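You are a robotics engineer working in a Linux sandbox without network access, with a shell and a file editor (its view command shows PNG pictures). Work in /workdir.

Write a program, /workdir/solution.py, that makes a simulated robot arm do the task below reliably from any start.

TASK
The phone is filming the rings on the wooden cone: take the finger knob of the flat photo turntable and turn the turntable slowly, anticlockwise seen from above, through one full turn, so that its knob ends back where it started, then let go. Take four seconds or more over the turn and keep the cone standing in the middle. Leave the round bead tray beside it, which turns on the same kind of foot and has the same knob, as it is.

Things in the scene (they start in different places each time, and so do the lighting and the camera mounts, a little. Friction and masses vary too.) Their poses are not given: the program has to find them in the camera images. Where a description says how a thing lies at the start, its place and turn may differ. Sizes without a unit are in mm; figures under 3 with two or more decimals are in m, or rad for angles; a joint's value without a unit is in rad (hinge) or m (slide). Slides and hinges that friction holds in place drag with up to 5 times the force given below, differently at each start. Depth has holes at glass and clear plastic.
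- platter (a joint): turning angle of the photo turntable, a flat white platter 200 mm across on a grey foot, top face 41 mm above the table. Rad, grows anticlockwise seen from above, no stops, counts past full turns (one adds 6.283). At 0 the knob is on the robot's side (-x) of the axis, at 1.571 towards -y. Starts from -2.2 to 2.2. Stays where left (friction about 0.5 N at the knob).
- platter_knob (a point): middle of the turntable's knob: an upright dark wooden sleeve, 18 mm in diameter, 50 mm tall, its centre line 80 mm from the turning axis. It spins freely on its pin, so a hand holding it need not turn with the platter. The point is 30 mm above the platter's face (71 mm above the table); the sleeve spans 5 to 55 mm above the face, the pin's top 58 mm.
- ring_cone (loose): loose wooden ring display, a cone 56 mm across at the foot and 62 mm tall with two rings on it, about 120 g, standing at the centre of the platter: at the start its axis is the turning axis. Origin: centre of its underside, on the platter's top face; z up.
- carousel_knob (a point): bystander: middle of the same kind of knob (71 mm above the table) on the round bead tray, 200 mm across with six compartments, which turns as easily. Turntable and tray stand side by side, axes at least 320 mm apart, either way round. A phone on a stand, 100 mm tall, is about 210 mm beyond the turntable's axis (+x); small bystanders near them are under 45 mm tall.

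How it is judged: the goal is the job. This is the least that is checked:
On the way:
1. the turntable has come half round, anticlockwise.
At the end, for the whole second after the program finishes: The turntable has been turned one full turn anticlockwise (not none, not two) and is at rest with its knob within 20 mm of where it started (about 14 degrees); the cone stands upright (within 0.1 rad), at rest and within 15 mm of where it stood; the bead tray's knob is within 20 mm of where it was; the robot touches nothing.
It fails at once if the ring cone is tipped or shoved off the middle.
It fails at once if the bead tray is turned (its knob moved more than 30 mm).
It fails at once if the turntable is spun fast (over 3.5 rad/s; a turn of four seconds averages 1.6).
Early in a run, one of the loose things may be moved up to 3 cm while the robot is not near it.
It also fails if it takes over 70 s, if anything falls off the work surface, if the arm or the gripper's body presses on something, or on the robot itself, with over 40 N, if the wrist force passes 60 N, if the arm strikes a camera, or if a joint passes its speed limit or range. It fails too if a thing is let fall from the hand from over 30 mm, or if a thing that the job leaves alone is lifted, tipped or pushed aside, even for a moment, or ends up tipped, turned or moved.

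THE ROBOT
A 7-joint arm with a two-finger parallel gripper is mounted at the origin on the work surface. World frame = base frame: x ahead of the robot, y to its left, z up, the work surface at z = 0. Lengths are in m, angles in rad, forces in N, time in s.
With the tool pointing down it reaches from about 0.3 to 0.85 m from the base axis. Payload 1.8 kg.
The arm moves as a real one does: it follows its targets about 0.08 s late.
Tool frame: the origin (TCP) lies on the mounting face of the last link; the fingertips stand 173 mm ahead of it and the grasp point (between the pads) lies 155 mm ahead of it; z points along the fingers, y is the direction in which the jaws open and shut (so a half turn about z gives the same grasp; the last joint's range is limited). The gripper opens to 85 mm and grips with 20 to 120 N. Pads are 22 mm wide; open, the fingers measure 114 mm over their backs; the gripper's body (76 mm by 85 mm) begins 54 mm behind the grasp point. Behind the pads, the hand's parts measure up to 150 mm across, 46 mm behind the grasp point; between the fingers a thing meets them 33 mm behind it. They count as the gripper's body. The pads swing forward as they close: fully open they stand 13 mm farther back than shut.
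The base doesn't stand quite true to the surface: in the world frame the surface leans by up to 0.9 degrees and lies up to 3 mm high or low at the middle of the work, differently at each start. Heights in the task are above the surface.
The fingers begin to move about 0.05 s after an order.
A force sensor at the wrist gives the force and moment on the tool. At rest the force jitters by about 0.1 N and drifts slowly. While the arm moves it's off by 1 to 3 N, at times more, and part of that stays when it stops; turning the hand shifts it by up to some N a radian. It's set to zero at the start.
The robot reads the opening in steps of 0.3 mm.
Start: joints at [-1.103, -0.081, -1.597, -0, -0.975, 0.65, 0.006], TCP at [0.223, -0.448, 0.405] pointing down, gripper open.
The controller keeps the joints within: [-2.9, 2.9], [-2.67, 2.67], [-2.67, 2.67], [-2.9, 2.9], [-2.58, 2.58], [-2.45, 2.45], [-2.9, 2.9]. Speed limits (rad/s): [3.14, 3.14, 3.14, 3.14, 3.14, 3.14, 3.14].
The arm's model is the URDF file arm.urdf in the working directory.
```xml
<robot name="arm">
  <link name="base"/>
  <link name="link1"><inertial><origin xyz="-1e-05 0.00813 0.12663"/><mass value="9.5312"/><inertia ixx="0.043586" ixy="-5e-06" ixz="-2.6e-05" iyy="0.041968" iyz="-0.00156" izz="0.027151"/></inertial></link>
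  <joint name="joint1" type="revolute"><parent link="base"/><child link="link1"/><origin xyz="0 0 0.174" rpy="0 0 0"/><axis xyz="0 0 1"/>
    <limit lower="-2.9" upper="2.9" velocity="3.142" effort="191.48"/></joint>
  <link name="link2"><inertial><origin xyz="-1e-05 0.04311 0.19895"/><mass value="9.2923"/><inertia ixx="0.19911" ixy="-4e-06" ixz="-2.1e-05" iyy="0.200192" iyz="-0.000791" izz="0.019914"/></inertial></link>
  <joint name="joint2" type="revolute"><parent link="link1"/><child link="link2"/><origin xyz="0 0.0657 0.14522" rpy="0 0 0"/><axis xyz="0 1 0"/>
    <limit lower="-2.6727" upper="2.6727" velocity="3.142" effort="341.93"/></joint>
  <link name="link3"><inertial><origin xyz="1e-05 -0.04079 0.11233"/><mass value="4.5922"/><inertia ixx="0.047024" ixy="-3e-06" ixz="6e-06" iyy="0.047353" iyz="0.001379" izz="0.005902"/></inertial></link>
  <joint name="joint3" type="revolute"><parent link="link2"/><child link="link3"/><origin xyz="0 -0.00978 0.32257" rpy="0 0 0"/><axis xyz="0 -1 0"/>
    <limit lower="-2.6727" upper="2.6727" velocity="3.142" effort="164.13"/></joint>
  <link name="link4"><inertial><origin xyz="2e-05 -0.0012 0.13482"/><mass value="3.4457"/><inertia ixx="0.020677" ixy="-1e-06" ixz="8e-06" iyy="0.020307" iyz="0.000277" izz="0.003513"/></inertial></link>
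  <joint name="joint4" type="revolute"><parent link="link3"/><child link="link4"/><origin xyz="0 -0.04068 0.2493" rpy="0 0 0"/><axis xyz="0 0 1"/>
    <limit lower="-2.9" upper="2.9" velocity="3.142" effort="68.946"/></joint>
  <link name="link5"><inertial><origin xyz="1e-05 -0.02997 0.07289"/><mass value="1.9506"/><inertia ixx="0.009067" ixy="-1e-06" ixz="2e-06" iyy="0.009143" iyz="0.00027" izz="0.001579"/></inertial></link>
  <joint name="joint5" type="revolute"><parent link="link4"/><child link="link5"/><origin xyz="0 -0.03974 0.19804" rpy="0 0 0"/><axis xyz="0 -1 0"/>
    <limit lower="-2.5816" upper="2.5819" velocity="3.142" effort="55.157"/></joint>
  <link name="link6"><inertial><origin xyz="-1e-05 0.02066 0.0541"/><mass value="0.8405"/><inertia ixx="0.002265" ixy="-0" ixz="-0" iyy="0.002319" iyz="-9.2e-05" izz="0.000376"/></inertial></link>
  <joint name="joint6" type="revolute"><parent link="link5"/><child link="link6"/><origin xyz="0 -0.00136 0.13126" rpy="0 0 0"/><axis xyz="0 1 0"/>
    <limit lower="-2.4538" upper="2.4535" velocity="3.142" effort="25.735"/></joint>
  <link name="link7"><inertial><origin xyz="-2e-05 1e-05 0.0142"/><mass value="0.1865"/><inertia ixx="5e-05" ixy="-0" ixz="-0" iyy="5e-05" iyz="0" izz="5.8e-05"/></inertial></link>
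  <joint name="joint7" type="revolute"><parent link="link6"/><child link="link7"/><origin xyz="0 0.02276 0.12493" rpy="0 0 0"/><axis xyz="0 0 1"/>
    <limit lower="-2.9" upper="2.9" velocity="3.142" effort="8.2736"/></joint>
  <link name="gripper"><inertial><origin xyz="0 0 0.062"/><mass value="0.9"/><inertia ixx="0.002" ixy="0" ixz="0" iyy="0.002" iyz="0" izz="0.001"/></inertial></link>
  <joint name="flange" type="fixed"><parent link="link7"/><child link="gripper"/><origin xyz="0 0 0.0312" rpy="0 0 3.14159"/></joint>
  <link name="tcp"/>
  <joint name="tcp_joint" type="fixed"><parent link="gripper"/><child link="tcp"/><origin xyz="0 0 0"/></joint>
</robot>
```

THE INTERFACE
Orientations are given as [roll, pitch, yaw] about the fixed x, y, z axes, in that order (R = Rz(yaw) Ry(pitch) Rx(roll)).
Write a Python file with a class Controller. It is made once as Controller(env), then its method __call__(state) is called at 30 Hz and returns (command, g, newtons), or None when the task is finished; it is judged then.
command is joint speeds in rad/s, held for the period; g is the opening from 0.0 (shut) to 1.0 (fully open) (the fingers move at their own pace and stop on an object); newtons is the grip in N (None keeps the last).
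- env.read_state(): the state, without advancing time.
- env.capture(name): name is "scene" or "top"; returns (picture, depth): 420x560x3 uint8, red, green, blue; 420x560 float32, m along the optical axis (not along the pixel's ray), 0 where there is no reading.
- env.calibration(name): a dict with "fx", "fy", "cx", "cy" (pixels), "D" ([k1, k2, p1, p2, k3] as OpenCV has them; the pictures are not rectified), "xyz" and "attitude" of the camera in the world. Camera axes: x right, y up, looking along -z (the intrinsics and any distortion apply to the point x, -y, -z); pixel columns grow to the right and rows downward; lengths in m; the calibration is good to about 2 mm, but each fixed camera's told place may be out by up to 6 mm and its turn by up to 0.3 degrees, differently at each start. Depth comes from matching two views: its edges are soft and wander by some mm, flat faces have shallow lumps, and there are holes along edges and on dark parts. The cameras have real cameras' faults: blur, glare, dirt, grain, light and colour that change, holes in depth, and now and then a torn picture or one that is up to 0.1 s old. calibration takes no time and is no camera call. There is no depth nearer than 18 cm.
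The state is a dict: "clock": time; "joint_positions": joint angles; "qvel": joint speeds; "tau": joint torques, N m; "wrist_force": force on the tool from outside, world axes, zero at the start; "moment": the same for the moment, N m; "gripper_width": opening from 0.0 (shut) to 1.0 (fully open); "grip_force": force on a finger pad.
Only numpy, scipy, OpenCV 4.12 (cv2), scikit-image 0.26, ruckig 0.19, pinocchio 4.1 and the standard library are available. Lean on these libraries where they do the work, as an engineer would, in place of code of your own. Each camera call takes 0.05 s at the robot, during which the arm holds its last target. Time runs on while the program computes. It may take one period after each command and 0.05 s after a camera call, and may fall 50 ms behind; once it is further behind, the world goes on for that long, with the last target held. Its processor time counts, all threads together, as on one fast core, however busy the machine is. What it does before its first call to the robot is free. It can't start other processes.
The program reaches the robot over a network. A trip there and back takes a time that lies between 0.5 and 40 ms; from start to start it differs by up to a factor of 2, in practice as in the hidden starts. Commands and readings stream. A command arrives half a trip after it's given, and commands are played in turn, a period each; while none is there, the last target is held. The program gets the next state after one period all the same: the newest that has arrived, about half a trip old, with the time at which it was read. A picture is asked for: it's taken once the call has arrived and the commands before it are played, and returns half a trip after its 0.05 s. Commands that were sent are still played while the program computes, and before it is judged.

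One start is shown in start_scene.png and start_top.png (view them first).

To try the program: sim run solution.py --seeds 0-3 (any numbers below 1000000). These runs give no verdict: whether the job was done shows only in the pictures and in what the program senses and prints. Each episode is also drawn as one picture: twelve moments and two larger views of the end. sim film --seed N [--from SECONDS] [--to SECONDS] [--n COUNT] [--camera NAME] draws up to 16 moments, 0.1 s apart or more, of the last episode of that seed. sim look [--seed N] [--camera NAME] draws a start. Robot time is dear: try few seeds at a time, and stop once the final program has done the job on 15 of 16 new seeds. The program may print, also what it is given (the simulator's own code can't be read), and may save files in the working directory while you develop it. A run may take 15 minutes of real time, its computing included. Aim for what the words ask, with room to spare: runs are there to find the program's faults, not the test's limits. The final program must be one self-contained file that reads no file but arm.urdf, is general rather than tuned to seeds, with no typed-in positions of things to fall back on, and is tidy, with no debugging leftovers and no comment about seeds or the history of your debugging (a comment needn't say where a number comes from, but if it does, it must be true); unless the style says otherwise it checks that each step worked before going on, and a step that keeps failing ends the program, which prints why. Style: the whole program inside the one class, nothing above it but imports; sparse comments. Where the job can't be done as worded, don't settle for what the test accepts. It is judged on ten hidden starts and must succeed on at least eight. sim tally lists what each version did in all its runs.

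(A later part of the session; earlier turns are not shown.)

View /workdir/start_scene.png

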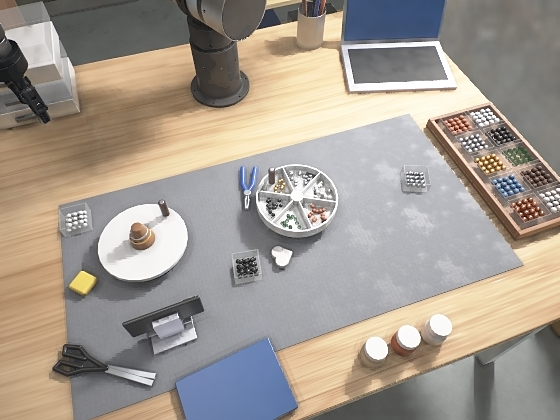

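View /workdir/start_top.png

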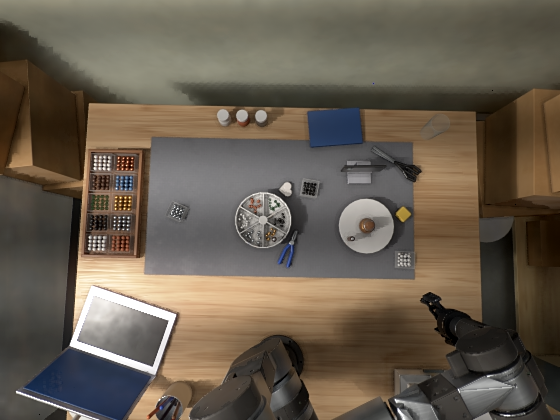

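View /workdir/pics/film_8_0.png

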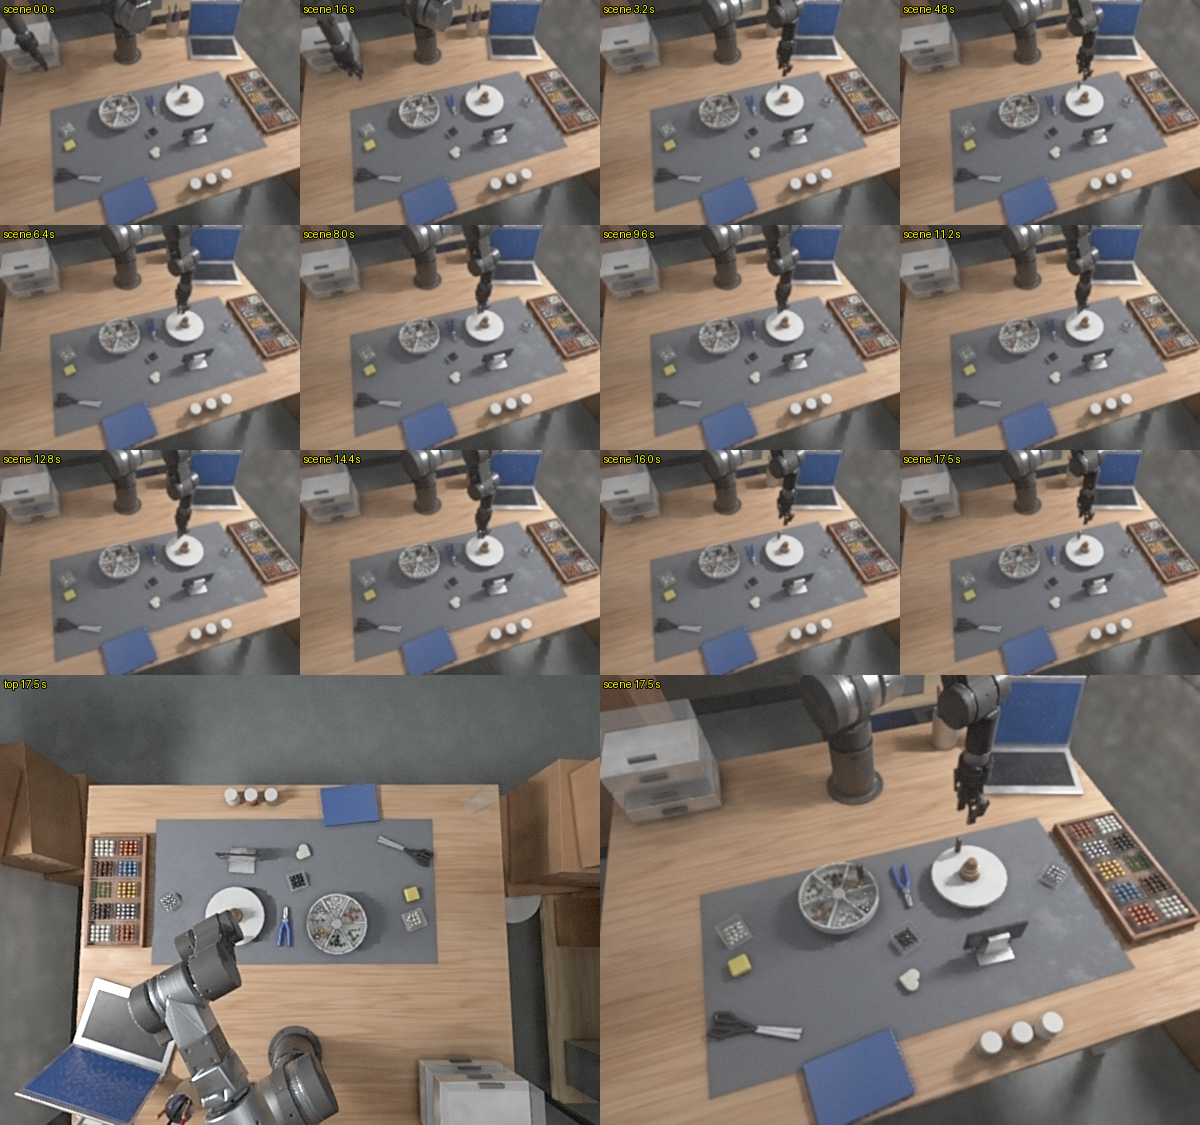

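```bash
cd /workdir; cat > pj.py <<'E'
import pickle,glob,sys,numpy as np,pinocchio as pin
np.set_printoptions(precision=1,suppress=True,linewidth=200,formatter={'float':lambda x:'%6.1f'%x})
m=pin.buildModelFromUrdf('arm.urdf'); d=m.createData()
log,_=pickle.load(open(sys.argv[1],'rb')); step=int(sys.argv[2]); a=float(sys.argv[3]); b=float(sys.argv[4])
for l in log[::step]:
  if a<=l['clock']<=b: print('%5.2f %-10s'%(l['clock'],l['ph'][-10:]),(l['joint_positions']-l['q'])*1e3,l['tau']-pin.computeGeneralizedGravity(m,d,l['joint_positions']),l['w'][:3],(l['q']-log[0]['q'])[[1,2]]*1e3)
E
python pj.py data/l_1799215355494771558.pkl 4 0 17
```

```text
 0.00 wait       [   0.0    0.0    0.0    0.0    0.0    0.0    0.0] [   0.3   -0.5   -0.3    0.1    0.0   -0.0    0.0] [   0.0    0.0    0.0] [   0.0    0.0]
 0.13 wait       [   0.0   -0.3    0.5   -0.0    0.2   -0.1    0.0] [   0.4   -0.5   -0.3    0.0   -0.0   -0.0   -0.0] [  -0.2   -0.0    0.4] [   0.0    0.0]
 0.27 wait       [  -0.1    0.4   -0.7    0.1   -0.2    0.1    0.1] [   0.3   -0.5   -0.3    0.0   -0.1   -0.0   -0.0] [  -0.1    0.6   -0.8] [   0.0    0.0]
 0.40 look/wait  [   0.0    0.2   -0.4    0.0   -0.1    0.0   -0.0] [   0.3   -0.5   -0.3    0.1   -0.0   -0.1    0.0] [   0.3    0.4   -0.2] [   0.0    0.0]
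 1.01 ts/profile [  -0.2    0.2   -0.3    0.1   -0.1    0.1    0.4] [   0.4   -0.6   -0.3   -0.0    0.0   -0.0    0.0] [  -0.2    0.3   -0.2] [  -0.0   -0.0]
 1.14 ts/profile [  -5.4    0.4    0.9    0.1   -0.2    0.8    9.8] [   9.3   -8.8    6.6   -0.4    0.4   -0.1   -0.4] [  -0.2    0.2   -0.3] [  -0.3   -1.0]
 1.27 ts/profile [ -18.7    1.1    4.9   -0.1   -0.8    3.4   30.6] [  13.1  -18.7   10.7   -0.9    1.6   -0.8   -0.4] [  -0.1    0.4   -0.1] [  -1.2   -4.6]
 1.41 ts/profile [ -31.4   -1.0   13.1   -0.0   -1.6    5.6   55.8] [  13.2  -13.2    2.0   -1.2    2.6   -0.9   -0.4] [   0.4    0.3   -0.0] [  -2.9  -11.3]
 1.54 ts/profile [ -44.0   -0.6   21.9    0.0   -2.1    7.4   80.2] [  14.2  -15.9  -12.2   -1.3    2.4   -1.0   -0.4] [   0.4    0.4    0.5] [  -5.4  -20.9]
 1.68 ts/profile [ -50.7   -0.4   24.7    0.3   -2.2    8.4   94.2] [  12.6  -15.5  -10.5   -1.4    2.5   -0.9   -0.4] [  -0.3    1.5    0.0] [  -8.4  -32.3]
 1.81 ts/profile [ -51.2   -0.3   24.6    0.5   -2.3    8.6   96.6] [  10.9  -15.5  -10.1   -1.5    2.5   -0.9   -0.4] [   0.8    2.6    0.7] [ -11.4  -43.9]
 1.94 ts/profile [ -50.9   -0.3   24.6    0.6   -2.3    8.6   96.8] [  10.8  -15.3  -10.1   -1.6    2.4   -0.9   -0.5] [   2.8    3.4   -0.4] [ -14.4  -55.4]
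 2.08 ts/profile [ -50.8   -0.3   24.6    0.7   -2.3    8.6   96.8] [  10.8  -15.2  -10.1   -1.8    2.5   -0.9   -0.5] [   2.2    3.2   -0.2] [ -17.4  -67.0]
 2.21 ts/profile [ -50.8   -0.4   24.6    0.8   -2.3    8.7   96.8] [  10.8  -15.3  -10.1   -1.9    2.5   -0.9   -0.5] [   2.3    4.7   -0.6] [ -20.4  -78.6]
 2.34 ts/profile [ -50.8   -0.4   24.7    0.9   -2.2    8.7   96.8] [  10.8  -15.2  -10.1   -2.0    2.5   -0.9   -0.5] [   1.2    4.9    0.3] [ -23.4  -90.2]
 2.48 ts/profile [ -50.8   -0.4   24.6    1.0   -2.2    8.7   96.8] [  10.7  -15.2  -10.1   -2.1    2.5   -0.9   -0.4] [   1.2    4.7   -0.4] [ -26.4 -101.8]
 2.61 ts/profile [ -48.6   -0.6   24.2    1.2   -2.2    8.4   92.9] [  10.0  -15.0  -10.0   -2.2    2.5   -1.0   -0.5] [   0.5    5.7    0.9] [ -29.3 -113.0]
 2.74 ts/profile [ -39.1   -1.2   22.5    1.4   -1.9    7.2   76.0] [   7.4  -14.8   -9.5   -2.3    2.4   -0.9   -0.4] [   0.1    5.4    1.1] [ -31.6 -122.2]
 2.88 ts/profile [ -25.5   -1.8   19.8    1.5   -1.7    5.4   51.2] [   5.7  -14.5   -9.2   -2.4    2.5   -1.0   -0.4] [  -0.1    7.2   -0.3] [ -33.2 -128.3]
 3.01 ts/profile [ -12.0   -2.5   17.3    1.6   -1.4    3.6   25.6] [   4.9  -14.4   -9.1   -2.4    2.6   -0.9   -0.3] [  -0.9    6.9   -0.1] [ -34.0 -131.3]
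 3.14 ts/profile [  -2.3   -3.5   14.8    1.1   -0.1    1.6    6.3] [   5.4  -14.8   -9.1   -3.0    2.5   -0.9   -0.3] [  -0.3    6.8   -0.1] [ -34.2 -132.0]
 3.27 force/wait [  -0.4   -4.5   13.2   -0.4    0.9    0.7    0.4] [   7.4  -14.5   -9.5   -2.7    2.5   -0.9   -0.4] [  -0.4    6.3   -0.2] [ -34.2 -132.1]
 3.41 force/wait [  -0.4   -5.0   12.6   -0.8    1.4    0.4   -0.0] [   7.3  -14.6   -9.5   -2.8    2.5   -1.0   -0.3] [  -0.6    6.3    0.1] [ -34.2 -132.1]
 3.54 zero_force [  -0.4   -5.2   12.2   -1.0    1.6    0.3    0.0] [   8.1  -14.7   -9.5   -2.8    2.6   -1.0   -0.3] [  -0.7    6.4   -0.3] [ -34.2 -132.1]
 3.67 zero_force [  -0.4   -5.3   12.0   -1.1    1.8    0.2   -0.0] [   8.8  -14.7   -9.6   -2.8    2.5   -1.0   -0.4] [  -0.6    6.2    0.1] [ -34.2 -132.1]
 3.81 /move_line [  -0.3   -5.9   13.1   -1.2    1.3    1.1   -0.0] [   8.1  -14.1   -9.9   -2.6    2.5   -1.0   -0.3] [  -0.4    0.0   -0.1] [ -33.7 -133.2]
 3.94 /move_line [   0.1   -9.0   17.8   -1.2   -1.0    5.0   -0.0] [   8.0   -2.6  -11.3   -2.7    2.6   -1.0   -0.4] [  -0.1   -0.1    0.0] [ -30.7 -139.8]
 4.08 /move_line [   0.2  -14.1   20.9   -1.3   -2.9    8.0   -0.0] [   7.9   21.2  -11.0   -2.7    2.7   -1.0   -0.4] [  -0.2    0.3   -0.0] [ -25.4 -150.6]
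 4.21 /move_line [   0.2  -13.8   20.5   -1.2   -3.1    8.2   -0.0] [   7.7   17.0  -10.0   -2.7    2.6   -1.0   -0.4] [   0.2   -0.4   -0.2] [ -19.5 -161.5]
 4.34 /move_line [   0.2  -11.9   19.8   -1.2   -3.4    8.1   -0.0] [   7.6   15.5   -9.6   -2.7    2.6   -1.0   -0.3] [  -0.1   -0.2    0.0] [ -13.2 -172.1]
 4.47 /move_line [   0.2  -11.2   19.9   -1.2   -3.4    8.0   -0.0] [   7.4   16.1  -10.0   -2.7    2.6   -1.0   -0.4] [  -0.1   -0.2    0.2] [  -6.5 -182.4]
 4.61 /move_line [   0.2  -11.1   19.7   -1.2   -3.5    8.0   -0.0] [   7.3   16.3   -9.9   -2.7    2.6   -0.9   -0.3] [   0.1   -0.1    0.4] [   0.6 -192.4]
 4.74 /move_line [   0.2  -11.3   19.5   -1.2   -3.6    7.9    0.0] [   7.0   16.3   -9.8   -2.7    2.6   -1.0   -0.4] [   0.5   -0.1    0.1] [   8.0 -202.1]
 4.88 /move_line [   0.2  -11.6   19.3   -1.3   -3.8    7.8   -0.0] [   6.9   16.4   -9.8   -2.8    2.6   -1.0   -0.3] [   0.2   -0.0    0.4] [  15.9 -211.4]
 5.01 /move_line [   0.2  -11.8   19.0   -1.2   -3.9    7.7   -0.0] [   6.8   16.4   -9.8   -2.8    2.6   -1.0   -0.3] [  -0.4    0.0    0.3] [  24.2 -220.4]
 5.14 /move_line [   0.2  -12.2   18.8   -1.3   -4.0    7.6    0.0] [   6.6   16.5   -9.8   -2.8    2.6   -1.0   -0.3] [   0.3   -0.2    0.5] [  32.8 -229.0]
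 5.28 /move_line [   0.3  -12.5   18.6   -1.3   -4.2    7.6   -0.0] [   6.4   16.6   -9.7   -2.8    2.6   -1.0   -0.3] [   0.3   -0.2    0.1] [  41.9 -237.3]
 5.41 /move_line [   0.2  -12.8   18.3   -1.3   -4.3    7.5   -0.0] [   6.3   16.6   -9.7   -2.8    2.5   -1.0   -0.3] [  -0.3   -0.5   -0.2] [  51.4 -245.3]
 5.54 /move_line [   0.2  -12.7   17.7   -1.3   -4.1    7.0   -0.0] [   6.1   16.4   -9.6   -2.8    2.6   -1.0   -0.3] [   0.6    0.0    0.5] [  60.9 -252.6]
 5.67 /move_line [   0.2   -9.2   14.7   -1.2   -1.5    4.0    0.0] [   6.0   13.2   -8.4   -2.8    2.5   -1.0   -0.3] [   0.2    0.3   -0.1] [  66.6 -256.8]
 5.81 /move_line [   0.2   -5.4   11.9   -1.2    1.4    0.7   -0.0] [   5.9   12.5   -8.2   -2.8    2.5   -1.0   -0.3] [  -0.3   -0.3   -0.2] [  67.6 -257.5]
 5.94 force/wait [   0.2   -5.3   12.1   -1.3    2.2   -0.1   -0.0] [   5.7   12.9   -8.4   -2.8    2.4   -0.9   -0.3] [  -0.2    0.0    0.4] [  67.6 -257.5]
 6.08 force/wait [   0.2   -5.2   11.9   -1.3    2.1   -0.1   -0.0] [   5.5   12.1   -8.4   -2.8    2.3   -0.9   -0.3] [  -0.2   -0.1    0.3] [  67.6 -257.5]
 6.21 zero_force [   0.2   -5.2   11.9   -1.3    2.1   -0.0   -0.0] [   5.3   11.7   -8.4   -2.8    2.3   -0.8   -0.4] [  -0.3    0.1    0.2] [  67.6 -257.5]
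 6.34 knob/pinch [   0.2   -5.3   12.0   -1.2    2.2   -0.1   -0.1] [   5.2   11.1   -8.4   -2.8    2.2   -0.9   -0.2] [  -0.2    0.2   -0.1] [  67.6 -257.5]
 6.47 knob/pinch [   0.2   -5.2   11.9   -1.3    2.1   -0.0   -0.0] [   5.1   10.4   -8.5   -2.8    2.2   -0.9   -0.3] [   0.3    0.1   -0.1] [  67.6 -257.5]
 6.61 knob/pinch [   0.2   -5.2   11.9   -1.3    2.1   -0.0   -0.0] [   4.9   10.0   -8.4   -2.8    2.2   -0.8   -0.3] [   0.2    0.1   -0.2] [  67.6 -257.5]
 6.74 knob/pinch [   0.2   -5.2   12.0   -1.3    2.1   -0.0   -0.1] [   4.8    9.4   -8.4   -2.8    1.9   -0.8   -0.3] [   0.2   -0.0    0.0] [  67.6 -257.5]
 6.88 knob/pinch [   0.2   -5.2   12.0   -1.3    2.1   -0.1    0.0] [   4.7    8.9   -8.3   -2.7    1.9   -0.8   -0.3] [   0.2    0.2   -0.1] [  67.6 -257.5]
 7.01 knob/pinch [   0.2   -5.2   11.9   -1.3    2.1   -0.0    0.0] [   4.5    8.5   -8.4   -2.7    1.8   -0.8   -0.3] [   0.3   -0.1   -0.1] [  67.6 -257.5]
 7.14 knob/pinch [   0.2   -5.3   11.8   -1.3    2.1   -0.1    0.0] [   4.3    8.2   -8.3   -2.7    1.8   -0.7   -0.3] [   0.3   -0.0   -0.0] [  67.6 -257.4]
 7.28 knob/pinch [   0.2   -5.3   11.9   -1.2    2.1   -0.1    0.0] [   4.1    7.8   -8.3   -2.7    1.8   -0.7   -0.3] [   0.3   -0.1   -0.2] [  67.7 -257.4]
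 7.41 knob/pinch [   0.2   -5.3   11.9   -1.3    2.1   -0.1    0.0] [   4.0    7.6   -8.2   -2.7    1.7   -0.7   -0.2] [   0.2   -0.2    0.1] [  67.7 -257.4]
 7.54 knob/pinch [   0.2   -5.3   11.9   -1.3    2.1   -0.1    0.0] [   3.7    7.4   -8.1   -2.7    1.6   -0.7   -0.2] [   0.1   -0.1   -0.1] [  67.7 -257.4]
 7.67 knob/pinch [   0.2   -5.4   11.8   -1.2    1.9    0.4    0.0] [   3.7    7.2   -7.9   -2.7    1.6   -0.7   -0.2] [  -0.2    0.1    0.8] [  67.7 -257.4]
 7.81 knob/pinch [   0.3   -5.2   12.0   -1.1    1.3    1.9    0.0] [   3.4    6.4   -8.0   -2.7    1.6   -0.6   -0.3] [  -1.7    1.6    2.9] [  67.5 -257.6]
 7.94 knob/pinch [   0.2   -4.8   12.4   -1.0    1.0    3.1   -0.0] [   3.4    3.9   -8.9   -2.7    1.5   -0.8   -0.2] [  -2.8    2.1    4.2] [  67.0 -258.0]
 8.07 knob/pinch [   0.2   -4.2   13.0   -1.0    0.7    4.1   -0.1] [   3.5   -0.2   -9.9   -2.8    2.0   -1.6   -0.3] [  -4.0    3.1    5.5] [  66.4 -258.6]
 8.21 knob/pinch [   0.0   -3.4   12.6   -1.0    1.2    4.0   -0.2] [   3.8   -4.2   -8.8   -2.9    1.8   -1.8   -0.2] [  -3.5    3.0    4.0] [  65.7 -259.3]
 8.34 knob/pinch [  -0.0   -2.8   12.6   -0.9    1.4    4.3   -0.3] [   4.1  -12.0   -9.3   -3.0    2.0   -2.8   -0.2] [  -3.4    2.7    4.6] [  65.0 -260.0]
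 8.47 knob/pinch [  -0.2   -2.2   12.5   -0.9    1.5    4.1   -0.5] [   4.4  -14.4   -9.0   -3.0    1.9   -2.7   -0.1] [  -4.0    3.2    4.9] [  64.2 -260.7]
 8.61 knob/pinch [  -0.3   -2.2   12.4   -0.9    1.7    4.4   -0.6] [   4.8  -13.9   -8.8   -3.0    1.6   -2.9    0.0] [  -4.2    3.4    4.9] [  63.4 -261.4]
 8.74 knob/pinch [  -0.4   -2.3   12.5   -0.9    2.0    4.8   -0.7] [   5.1  -13.9   -8.8   -3.0    1.4   -2.9    0.0] [  -4.3    3.2    5.0] [  62.6 -262.2]
 8.88 knob/pinch [  -0.5   -2.3   12.4   -0.9    2.2    5.1   -0.8] [   5.5  -13.8   -8.8   -3.1    1.1   -3.0    0.0] [  -4.7    3.4    5.6] [  61.8 -263.0]
 9.01 knob/pinch [  -0.7   -2.2   12.4   -0.9    2.5    5.4   -1.0] [   5.8  -13.9   -8.8   -3.0    0.9   -3.1    0.1] [  -4.8    3.5    5.3] [  60.9 -263.8]
 9.14 knob/pinch [  -0.8   -2.3   12.4   -0.9    2.8    5.5   -1.1] [   6.2  -13.7   -8.7   -3.1    0.6   -3.0    0.2] [  -4.7    3.7    5.6] [  60.1 -264.6]
 9.28 knob/pinch [  -1.0   -2.3   12.5   -0.9    3.0    5.6   -1.2] [   6.6  -13.8   -8.7   -3.1    0.3   -3.0    0.2] [  -5.0    3.8    5.5] [  59.2 -265.5]
 9.41 knob/pinch [  -1.0   -2.3   12.4   -0.8    3.4    5.6   -1.4] [   7.0  -13.7   -8.8   -3.0    0.1   -3.1    0.2] [  -4.7    3.9    5.9] [  58.3 -266.3]
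 9.54 knob/pinch [  -1.2   -2.3   12.5   -0.8    3.8    5.5   -1.6] [   7.4  -13.7   -8.9   -3.0   -0.1   -3.1    0.3] [  -4.2    3.7    5.6] [  57.4 -267.1]
 9.68 knob/pinch [  -1.3   -2.4   12.5   -0.8    4.1    5.4   -1.7] [   7.8  -13.7   -9.0   -3.1   -0.4   -3.0    0.3] [  -3.9    3.8    5.7] [  56.6 -267.9]
 9.81 knob/pinch [  -1.4   -2.4   12.4   -0.8    4.4    5.0   -1.8] [   8.1  -13.9   -8.9   -3.1   -0.3   -2.9    0.4] [  -3.7    3.3    5.5] [  55.9 -268.6]
 9.94 knob/pinch [  -1.5   -2.4   12.4   -0.8    4.4    4.3   -1.7] [   8.6  -14.3   -8.9   -3.1   -0.5   -2.8    0.4] [  -3.5    3.3    4.9] [  55.2 -269.3]
10.07 knob/pinch [  -1.2   -3.0   12.0   -1.2    3.6    2.3   -1.0] [   7.9  -14.9   -8.3   -3.2   -0.4   -2.7    0.3] [  -3.4    1.7    3.1] [  54.5 -269.9]
10.21 knob/pinch [  -0.7   -3.7   11.5   -1.8    3.1    0.6   -0.6] [   8.1  -15.8   -7.2   -2.6   -0.6   -2.5    0.3] [  -3.1    1.1    0.4] [  54.0 -270.3]
10.34 knob/pinch [  -0.5   -4.1   11.1   -2.0    2.8   -0.5   -0.4] [   8.6  -17.0   -6.4   -2.4   -0.6   -2.3    0.4] [  -2.6    0.0   -2.4] [  53.6 -270.7]
10.47 pinch/lean [  -0.3   -4.4   10.9   -2.2    2.6   -0.9   -0.2] [   8.8  -18.2   -5.5   -1.9   -0.8   -2.1    0.3] [  -2.5   -0.9   -5.0] [  53.4 -270.9]
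10.61 pinch/lean [  -0.2   -4.5   10.8   -2.2    2.5   -1.3   -0.1] [   9.0  -19.2   -4.5   -1.4   -0.9   -1.9    0.4] [  -1.9   -1.1   -7.1] [  53.2 -271.1]
10.74 pinch/lean [  -0.1   -4.7   10.7   -2.2    2.5   -1.6   -0.1] [   9.0  -20.0   -3.1   -0.9   -1.0   -1.6    0.4] [  -1.4   -1.6   -8.7] [  53.1 -271.2]
10.88 ffset/lean [  -0.0   -4.7   10.7   -2.2    2.5   -1.7   -0.1] [   9.0  -20.4   -1.5   -0.4   -1.1   -1.2    0.4] [  -1.3   -1.7  -10.1] [  52.9 -271.4]
11.01 ffset/lean [  -0.0   -4.4   11.2   -2.2    2.6   -1.9   -0.1] [   9.1  -21.5   -1.4    0.1   -1.2   -0.8    0.4] [  -1.0   -2.2  -12.3] [  52.2 -272.0]
11.14 ffset/lean [  -0.0   -4.3   11.3   -2.2    2.6   -2.1   -0.1] [   9.2  -22.8   -1.3    0.7   -1.3   -0.4    0.4] [  -0.0   -2.5  -15.5] [  51.7 -272.6]
11.28 ffset/lean [  -0.1   -4.2   11.4   -2.2    2.6   -2.5   -0.1] [   9.3  -24.1   -1.2    1.2   -1.4    0.0    0.3] [   0.2   -2.9  -18.4] [  51.2 -273.0]
11.41 ffset/lean [  -0.0   -4.3   11.5   -2.2    2.6   -2.8   -0.1] [   9.3  -25.2   -1.2    1.6   -1.6    0.5    0.3] [   1.1   -3.5  -21.4] [  50.8 -273.4]
11.54 ffset/lean [  -0.0   -4.6   11.2   -2.3    2.6   -3.2   -0.0] [   9.4  -25.7    0.4    2.2   -1.7    1.2    0.3] [   1.3   -3.7  -22.5] [  50.5 -273.6]
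11.68 ffset/lean [   0.2   -6.1    9.8   -2.3    2.3   -3.3    0.2] [   9.1  -23.1    3.0    2.7   -1.8    1.5    0.3] [   2.5   -4.4  -23.9] [  51.9 -272.4]
11.81 ffset/lean [   0.4   -7.5    8.5   -2.3    2.1   -3.3    0.4] [   8.4  -15.3    7.7    3.1   -1.6    1.7    0.2] [   2.9   -4.6  -25.1] [  53.3 -271.0]
11.94 ffset/lean [   0.7   -9.0    7.0   -2.3    1.6   -3.6    0.6] [   7.7   -7.9   11.1    3.2   -1.2    1.8    0.2] [   3.1   -4.8  -25.2] [  54.9 -269.5]
12.07 ffset/lean [   1.0  -10.6    5.6   -2.3    1.1   -4.0    0.9] [   7.1   -0.3   14.5    3.1   -0.7    1.9    0.1] [   3.3   -4.9  -25.5] [  56.4 -268.1]
12.21 ffset/lean [   1.2  -12.1    4.0   -2.3    0.5   -4.4    1.1] [   6.3    6.7   18.0    3.1   -0.3    1.9    0.0] [   3.5   -4.8  -25.7] [  58.0 -266.6]
12.34 ffset/lean [   1.5  -12.9    3.3   -2.3    0.0   -4.2    1.4] [   5.6    6.3   19.3    3.1    0.3    2.0   -0.1] [   3.4   -5.0  -22.8] [  59.6 -265.1]
12.47 ffset/lean [   1.7  -12.7    3.5   -2.3   -0.6   -3.5    1.6] [   5.0    6.0   19.1    3.1    0.7    1.8   -0.2] [   2.8   -4.6  -22.1] [  60.9 -263.8]
12.61 ffset/lean [   1.8  -11.8    4.5   -2.3   -1.0   -2.3    1.8] [   3.4    7.4   19.9    3.4    1.5    1.8   -0.4] [   2.4   -4.2  -22.2] [  61.6 -263.2]
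12.74 ffset/lean [   1.8   -9.0    7.3   -2.1   -1.6   -0.0    1.1] [   0.8    5.2   19.9    3.5    3.1    1.3   -0.3] [   1.1   -4.1  -22.0] [  62.1 -262.7]
12.88 ffset/lean [   2.0   -6.9    9.4   -1.3   -1.5    2.1    0.6] [  -1.9    5.0   20.5    3.2    3.8    0.7   -0.3] [  -0.1   -2.5  -21.6] [  62.4 -262.4]
13.01 /open_jaws [   2.0   -5.9   10.4   -1.0   -1.2    3.4    0.4] [  -4.6    5.2   21.1    3.2    4.4    0.2   -0.3] [  -1.6   -2.0  -20.9] [  62.5 -262.3]
13.14 /open_jaws [   2.9   -7.4   16.3    0.4   -1.2    6.8    0.4] [  -7.6    8.9   10.7    2.0    5.2   -1.2   -0.4] [  -4.4    3.7   -1.8] [  62.5 -262.3]
13.28 /open_jaws [   2.5   -7.1   17.3    0.2    1.8    4.8    0.1] [  -9.3   11.8   12.2    1.6    3.8   -1.9   -0.3] [  -2.0    2.2   -1.4] [  62.5 -262.3]
13.41 /open_jaws [   1.4   -7.2   18.2    0.1    3.4    1.2    0.1] [  -8.1   16.5   11.0    0.9    3.1   -1.4   -0.4] [  -1.2    0.7   -0.6] [  62.5 -262.3]
13.54 /open_jaws [   0.6   -6.9   19.5   -0.1    5.2   -1.3    0.1] [  -7.7   16.0    9.2    0.3    2.4   -0.9   -0.4] [   0.5   -0.0    0.1] [  62.5 -262.3]
13.68 /open_jaws [   0.2   -6.0   19.5   -0.1    5.2   -1.3    0.1] [  -7.7   15.5    9.6   -0.4    2.4   -0.9   -0.4] [   0.2   -0.0   -0.0] [  62.5 -262.3]
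13.81 _jaws/wait [   0.1   -5.6   19.5   -0.1    5.2   -1.3   -0.1] [  -7.8   15.8    9.6   -1.0    2.4   -0.9   -0.4] [   0.4    0.1   -0.4] [  62.5 -262.3]
13.94 _jaws/wait [   0.1   -5.5   19.5   -0.1    5.2   -1.3   -0.1] [  -7.9   15.7    9.6   -1.6    2.4   -0.9   -0.4] [   0.4    0.1   -0.4] [  62.5 -262.3]
14.07 /move_line [  -0.0   -5.0   19.2   -0.1    5.5   -1.7   -0.1] [  -7.9   15.5    9.8   -2.2    2.4   -0.9   -0.3] [   0.4    0.4   -0.1] [  62.0 -262.0]
14.21 /move_line [   0.0   -0.5   16.1   -0.1    9.2   -5.7   -0.1] [  -7.7    0.8    8.6   -2.9    0.3   -0.1   -0.3] [   0.3    0.2   -0.1] [  57.6 -258.8]
14.34 /move_line [   0.0    8.1    8.6   -0.5   15.0  -11.8   -0.1] [  -7.7  -24.1   12.2   -2.8   -3.1    1.1   -0.3] [   0.2   -0.1   -0.4] [  47.7 -251.3]
14.47 /move_line [   0.0   10.3    2.6   -0.9   14.8  -13.6   -0.2] [  -7.6  -19.4   12.3   -2.8   -2.5    1.0   -0.3] [  -0.2    0.7   -0.8] [  33.2 -238.9]
14.61 /move_line [   0.1    9.3   -0.7   -1.1   15.6  -16.0   -0.2] [  -7.3  -16.6   11.3   -2.8   -2.5    1.0   -0.3] [   0.4    0.2   -0.2] [  16.1 -222.1]
14.74 /move_line [   0.1    6.9   -2.1   -1.2   14.5  -16.1   -0.1] [  -7.3  -14.2   10.4   -2.7   -2.5    0.9   -0.2] [   0.1   -0.4    0.3] [   0.2 -203.5]
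14.88 /move_line [   0.1    5.3   -3.5   -1.2   13.5  -16.1   -0.1] [  -7.2  -14.6   10.7   -2.7   -2.5    0.9   -0.2] [   0.5   -0.3    0.3] [ -14.0 -183.6]
15.01 /move_line [   0.0    3.4   -3.3   -1.3   11.8  -14.9   -0.1] [  -7.1  -14.1   10.3   -2.7   -2.4    0.9   -0.2] [   0.2   -0.7    0.2] [ -25.9 -163.9]
15.14 /move_line [   0.1   -0.1    1.0   -1.2    8.8  -11.0   -0.1] [  -7.0  -12.1    8.5   -2.7   -2.4    0.9   -0.2] [   0.3   -0.4    0.3] [ -33.7 -148.8]
15.28 /move_line [   0.0   -2.6    5.5   -1.2    5.8   -6.4   -0.1] [  -7.0  -12.5    8.3   -2.7   -2.4    0.9   -0.2] [  -0.1    0.5   -0.2] [ -38.0 -139.7]
15.41 /move_line [   0.1   -4.6   10.1   -1.2    3.1   -1.9   -0.1] [  -7.0  -12.7    8.3   -2.8   -2.3    0.9   -0.2] [   0.5   -0.1    0.2] [ -39.3 -136.7]
```

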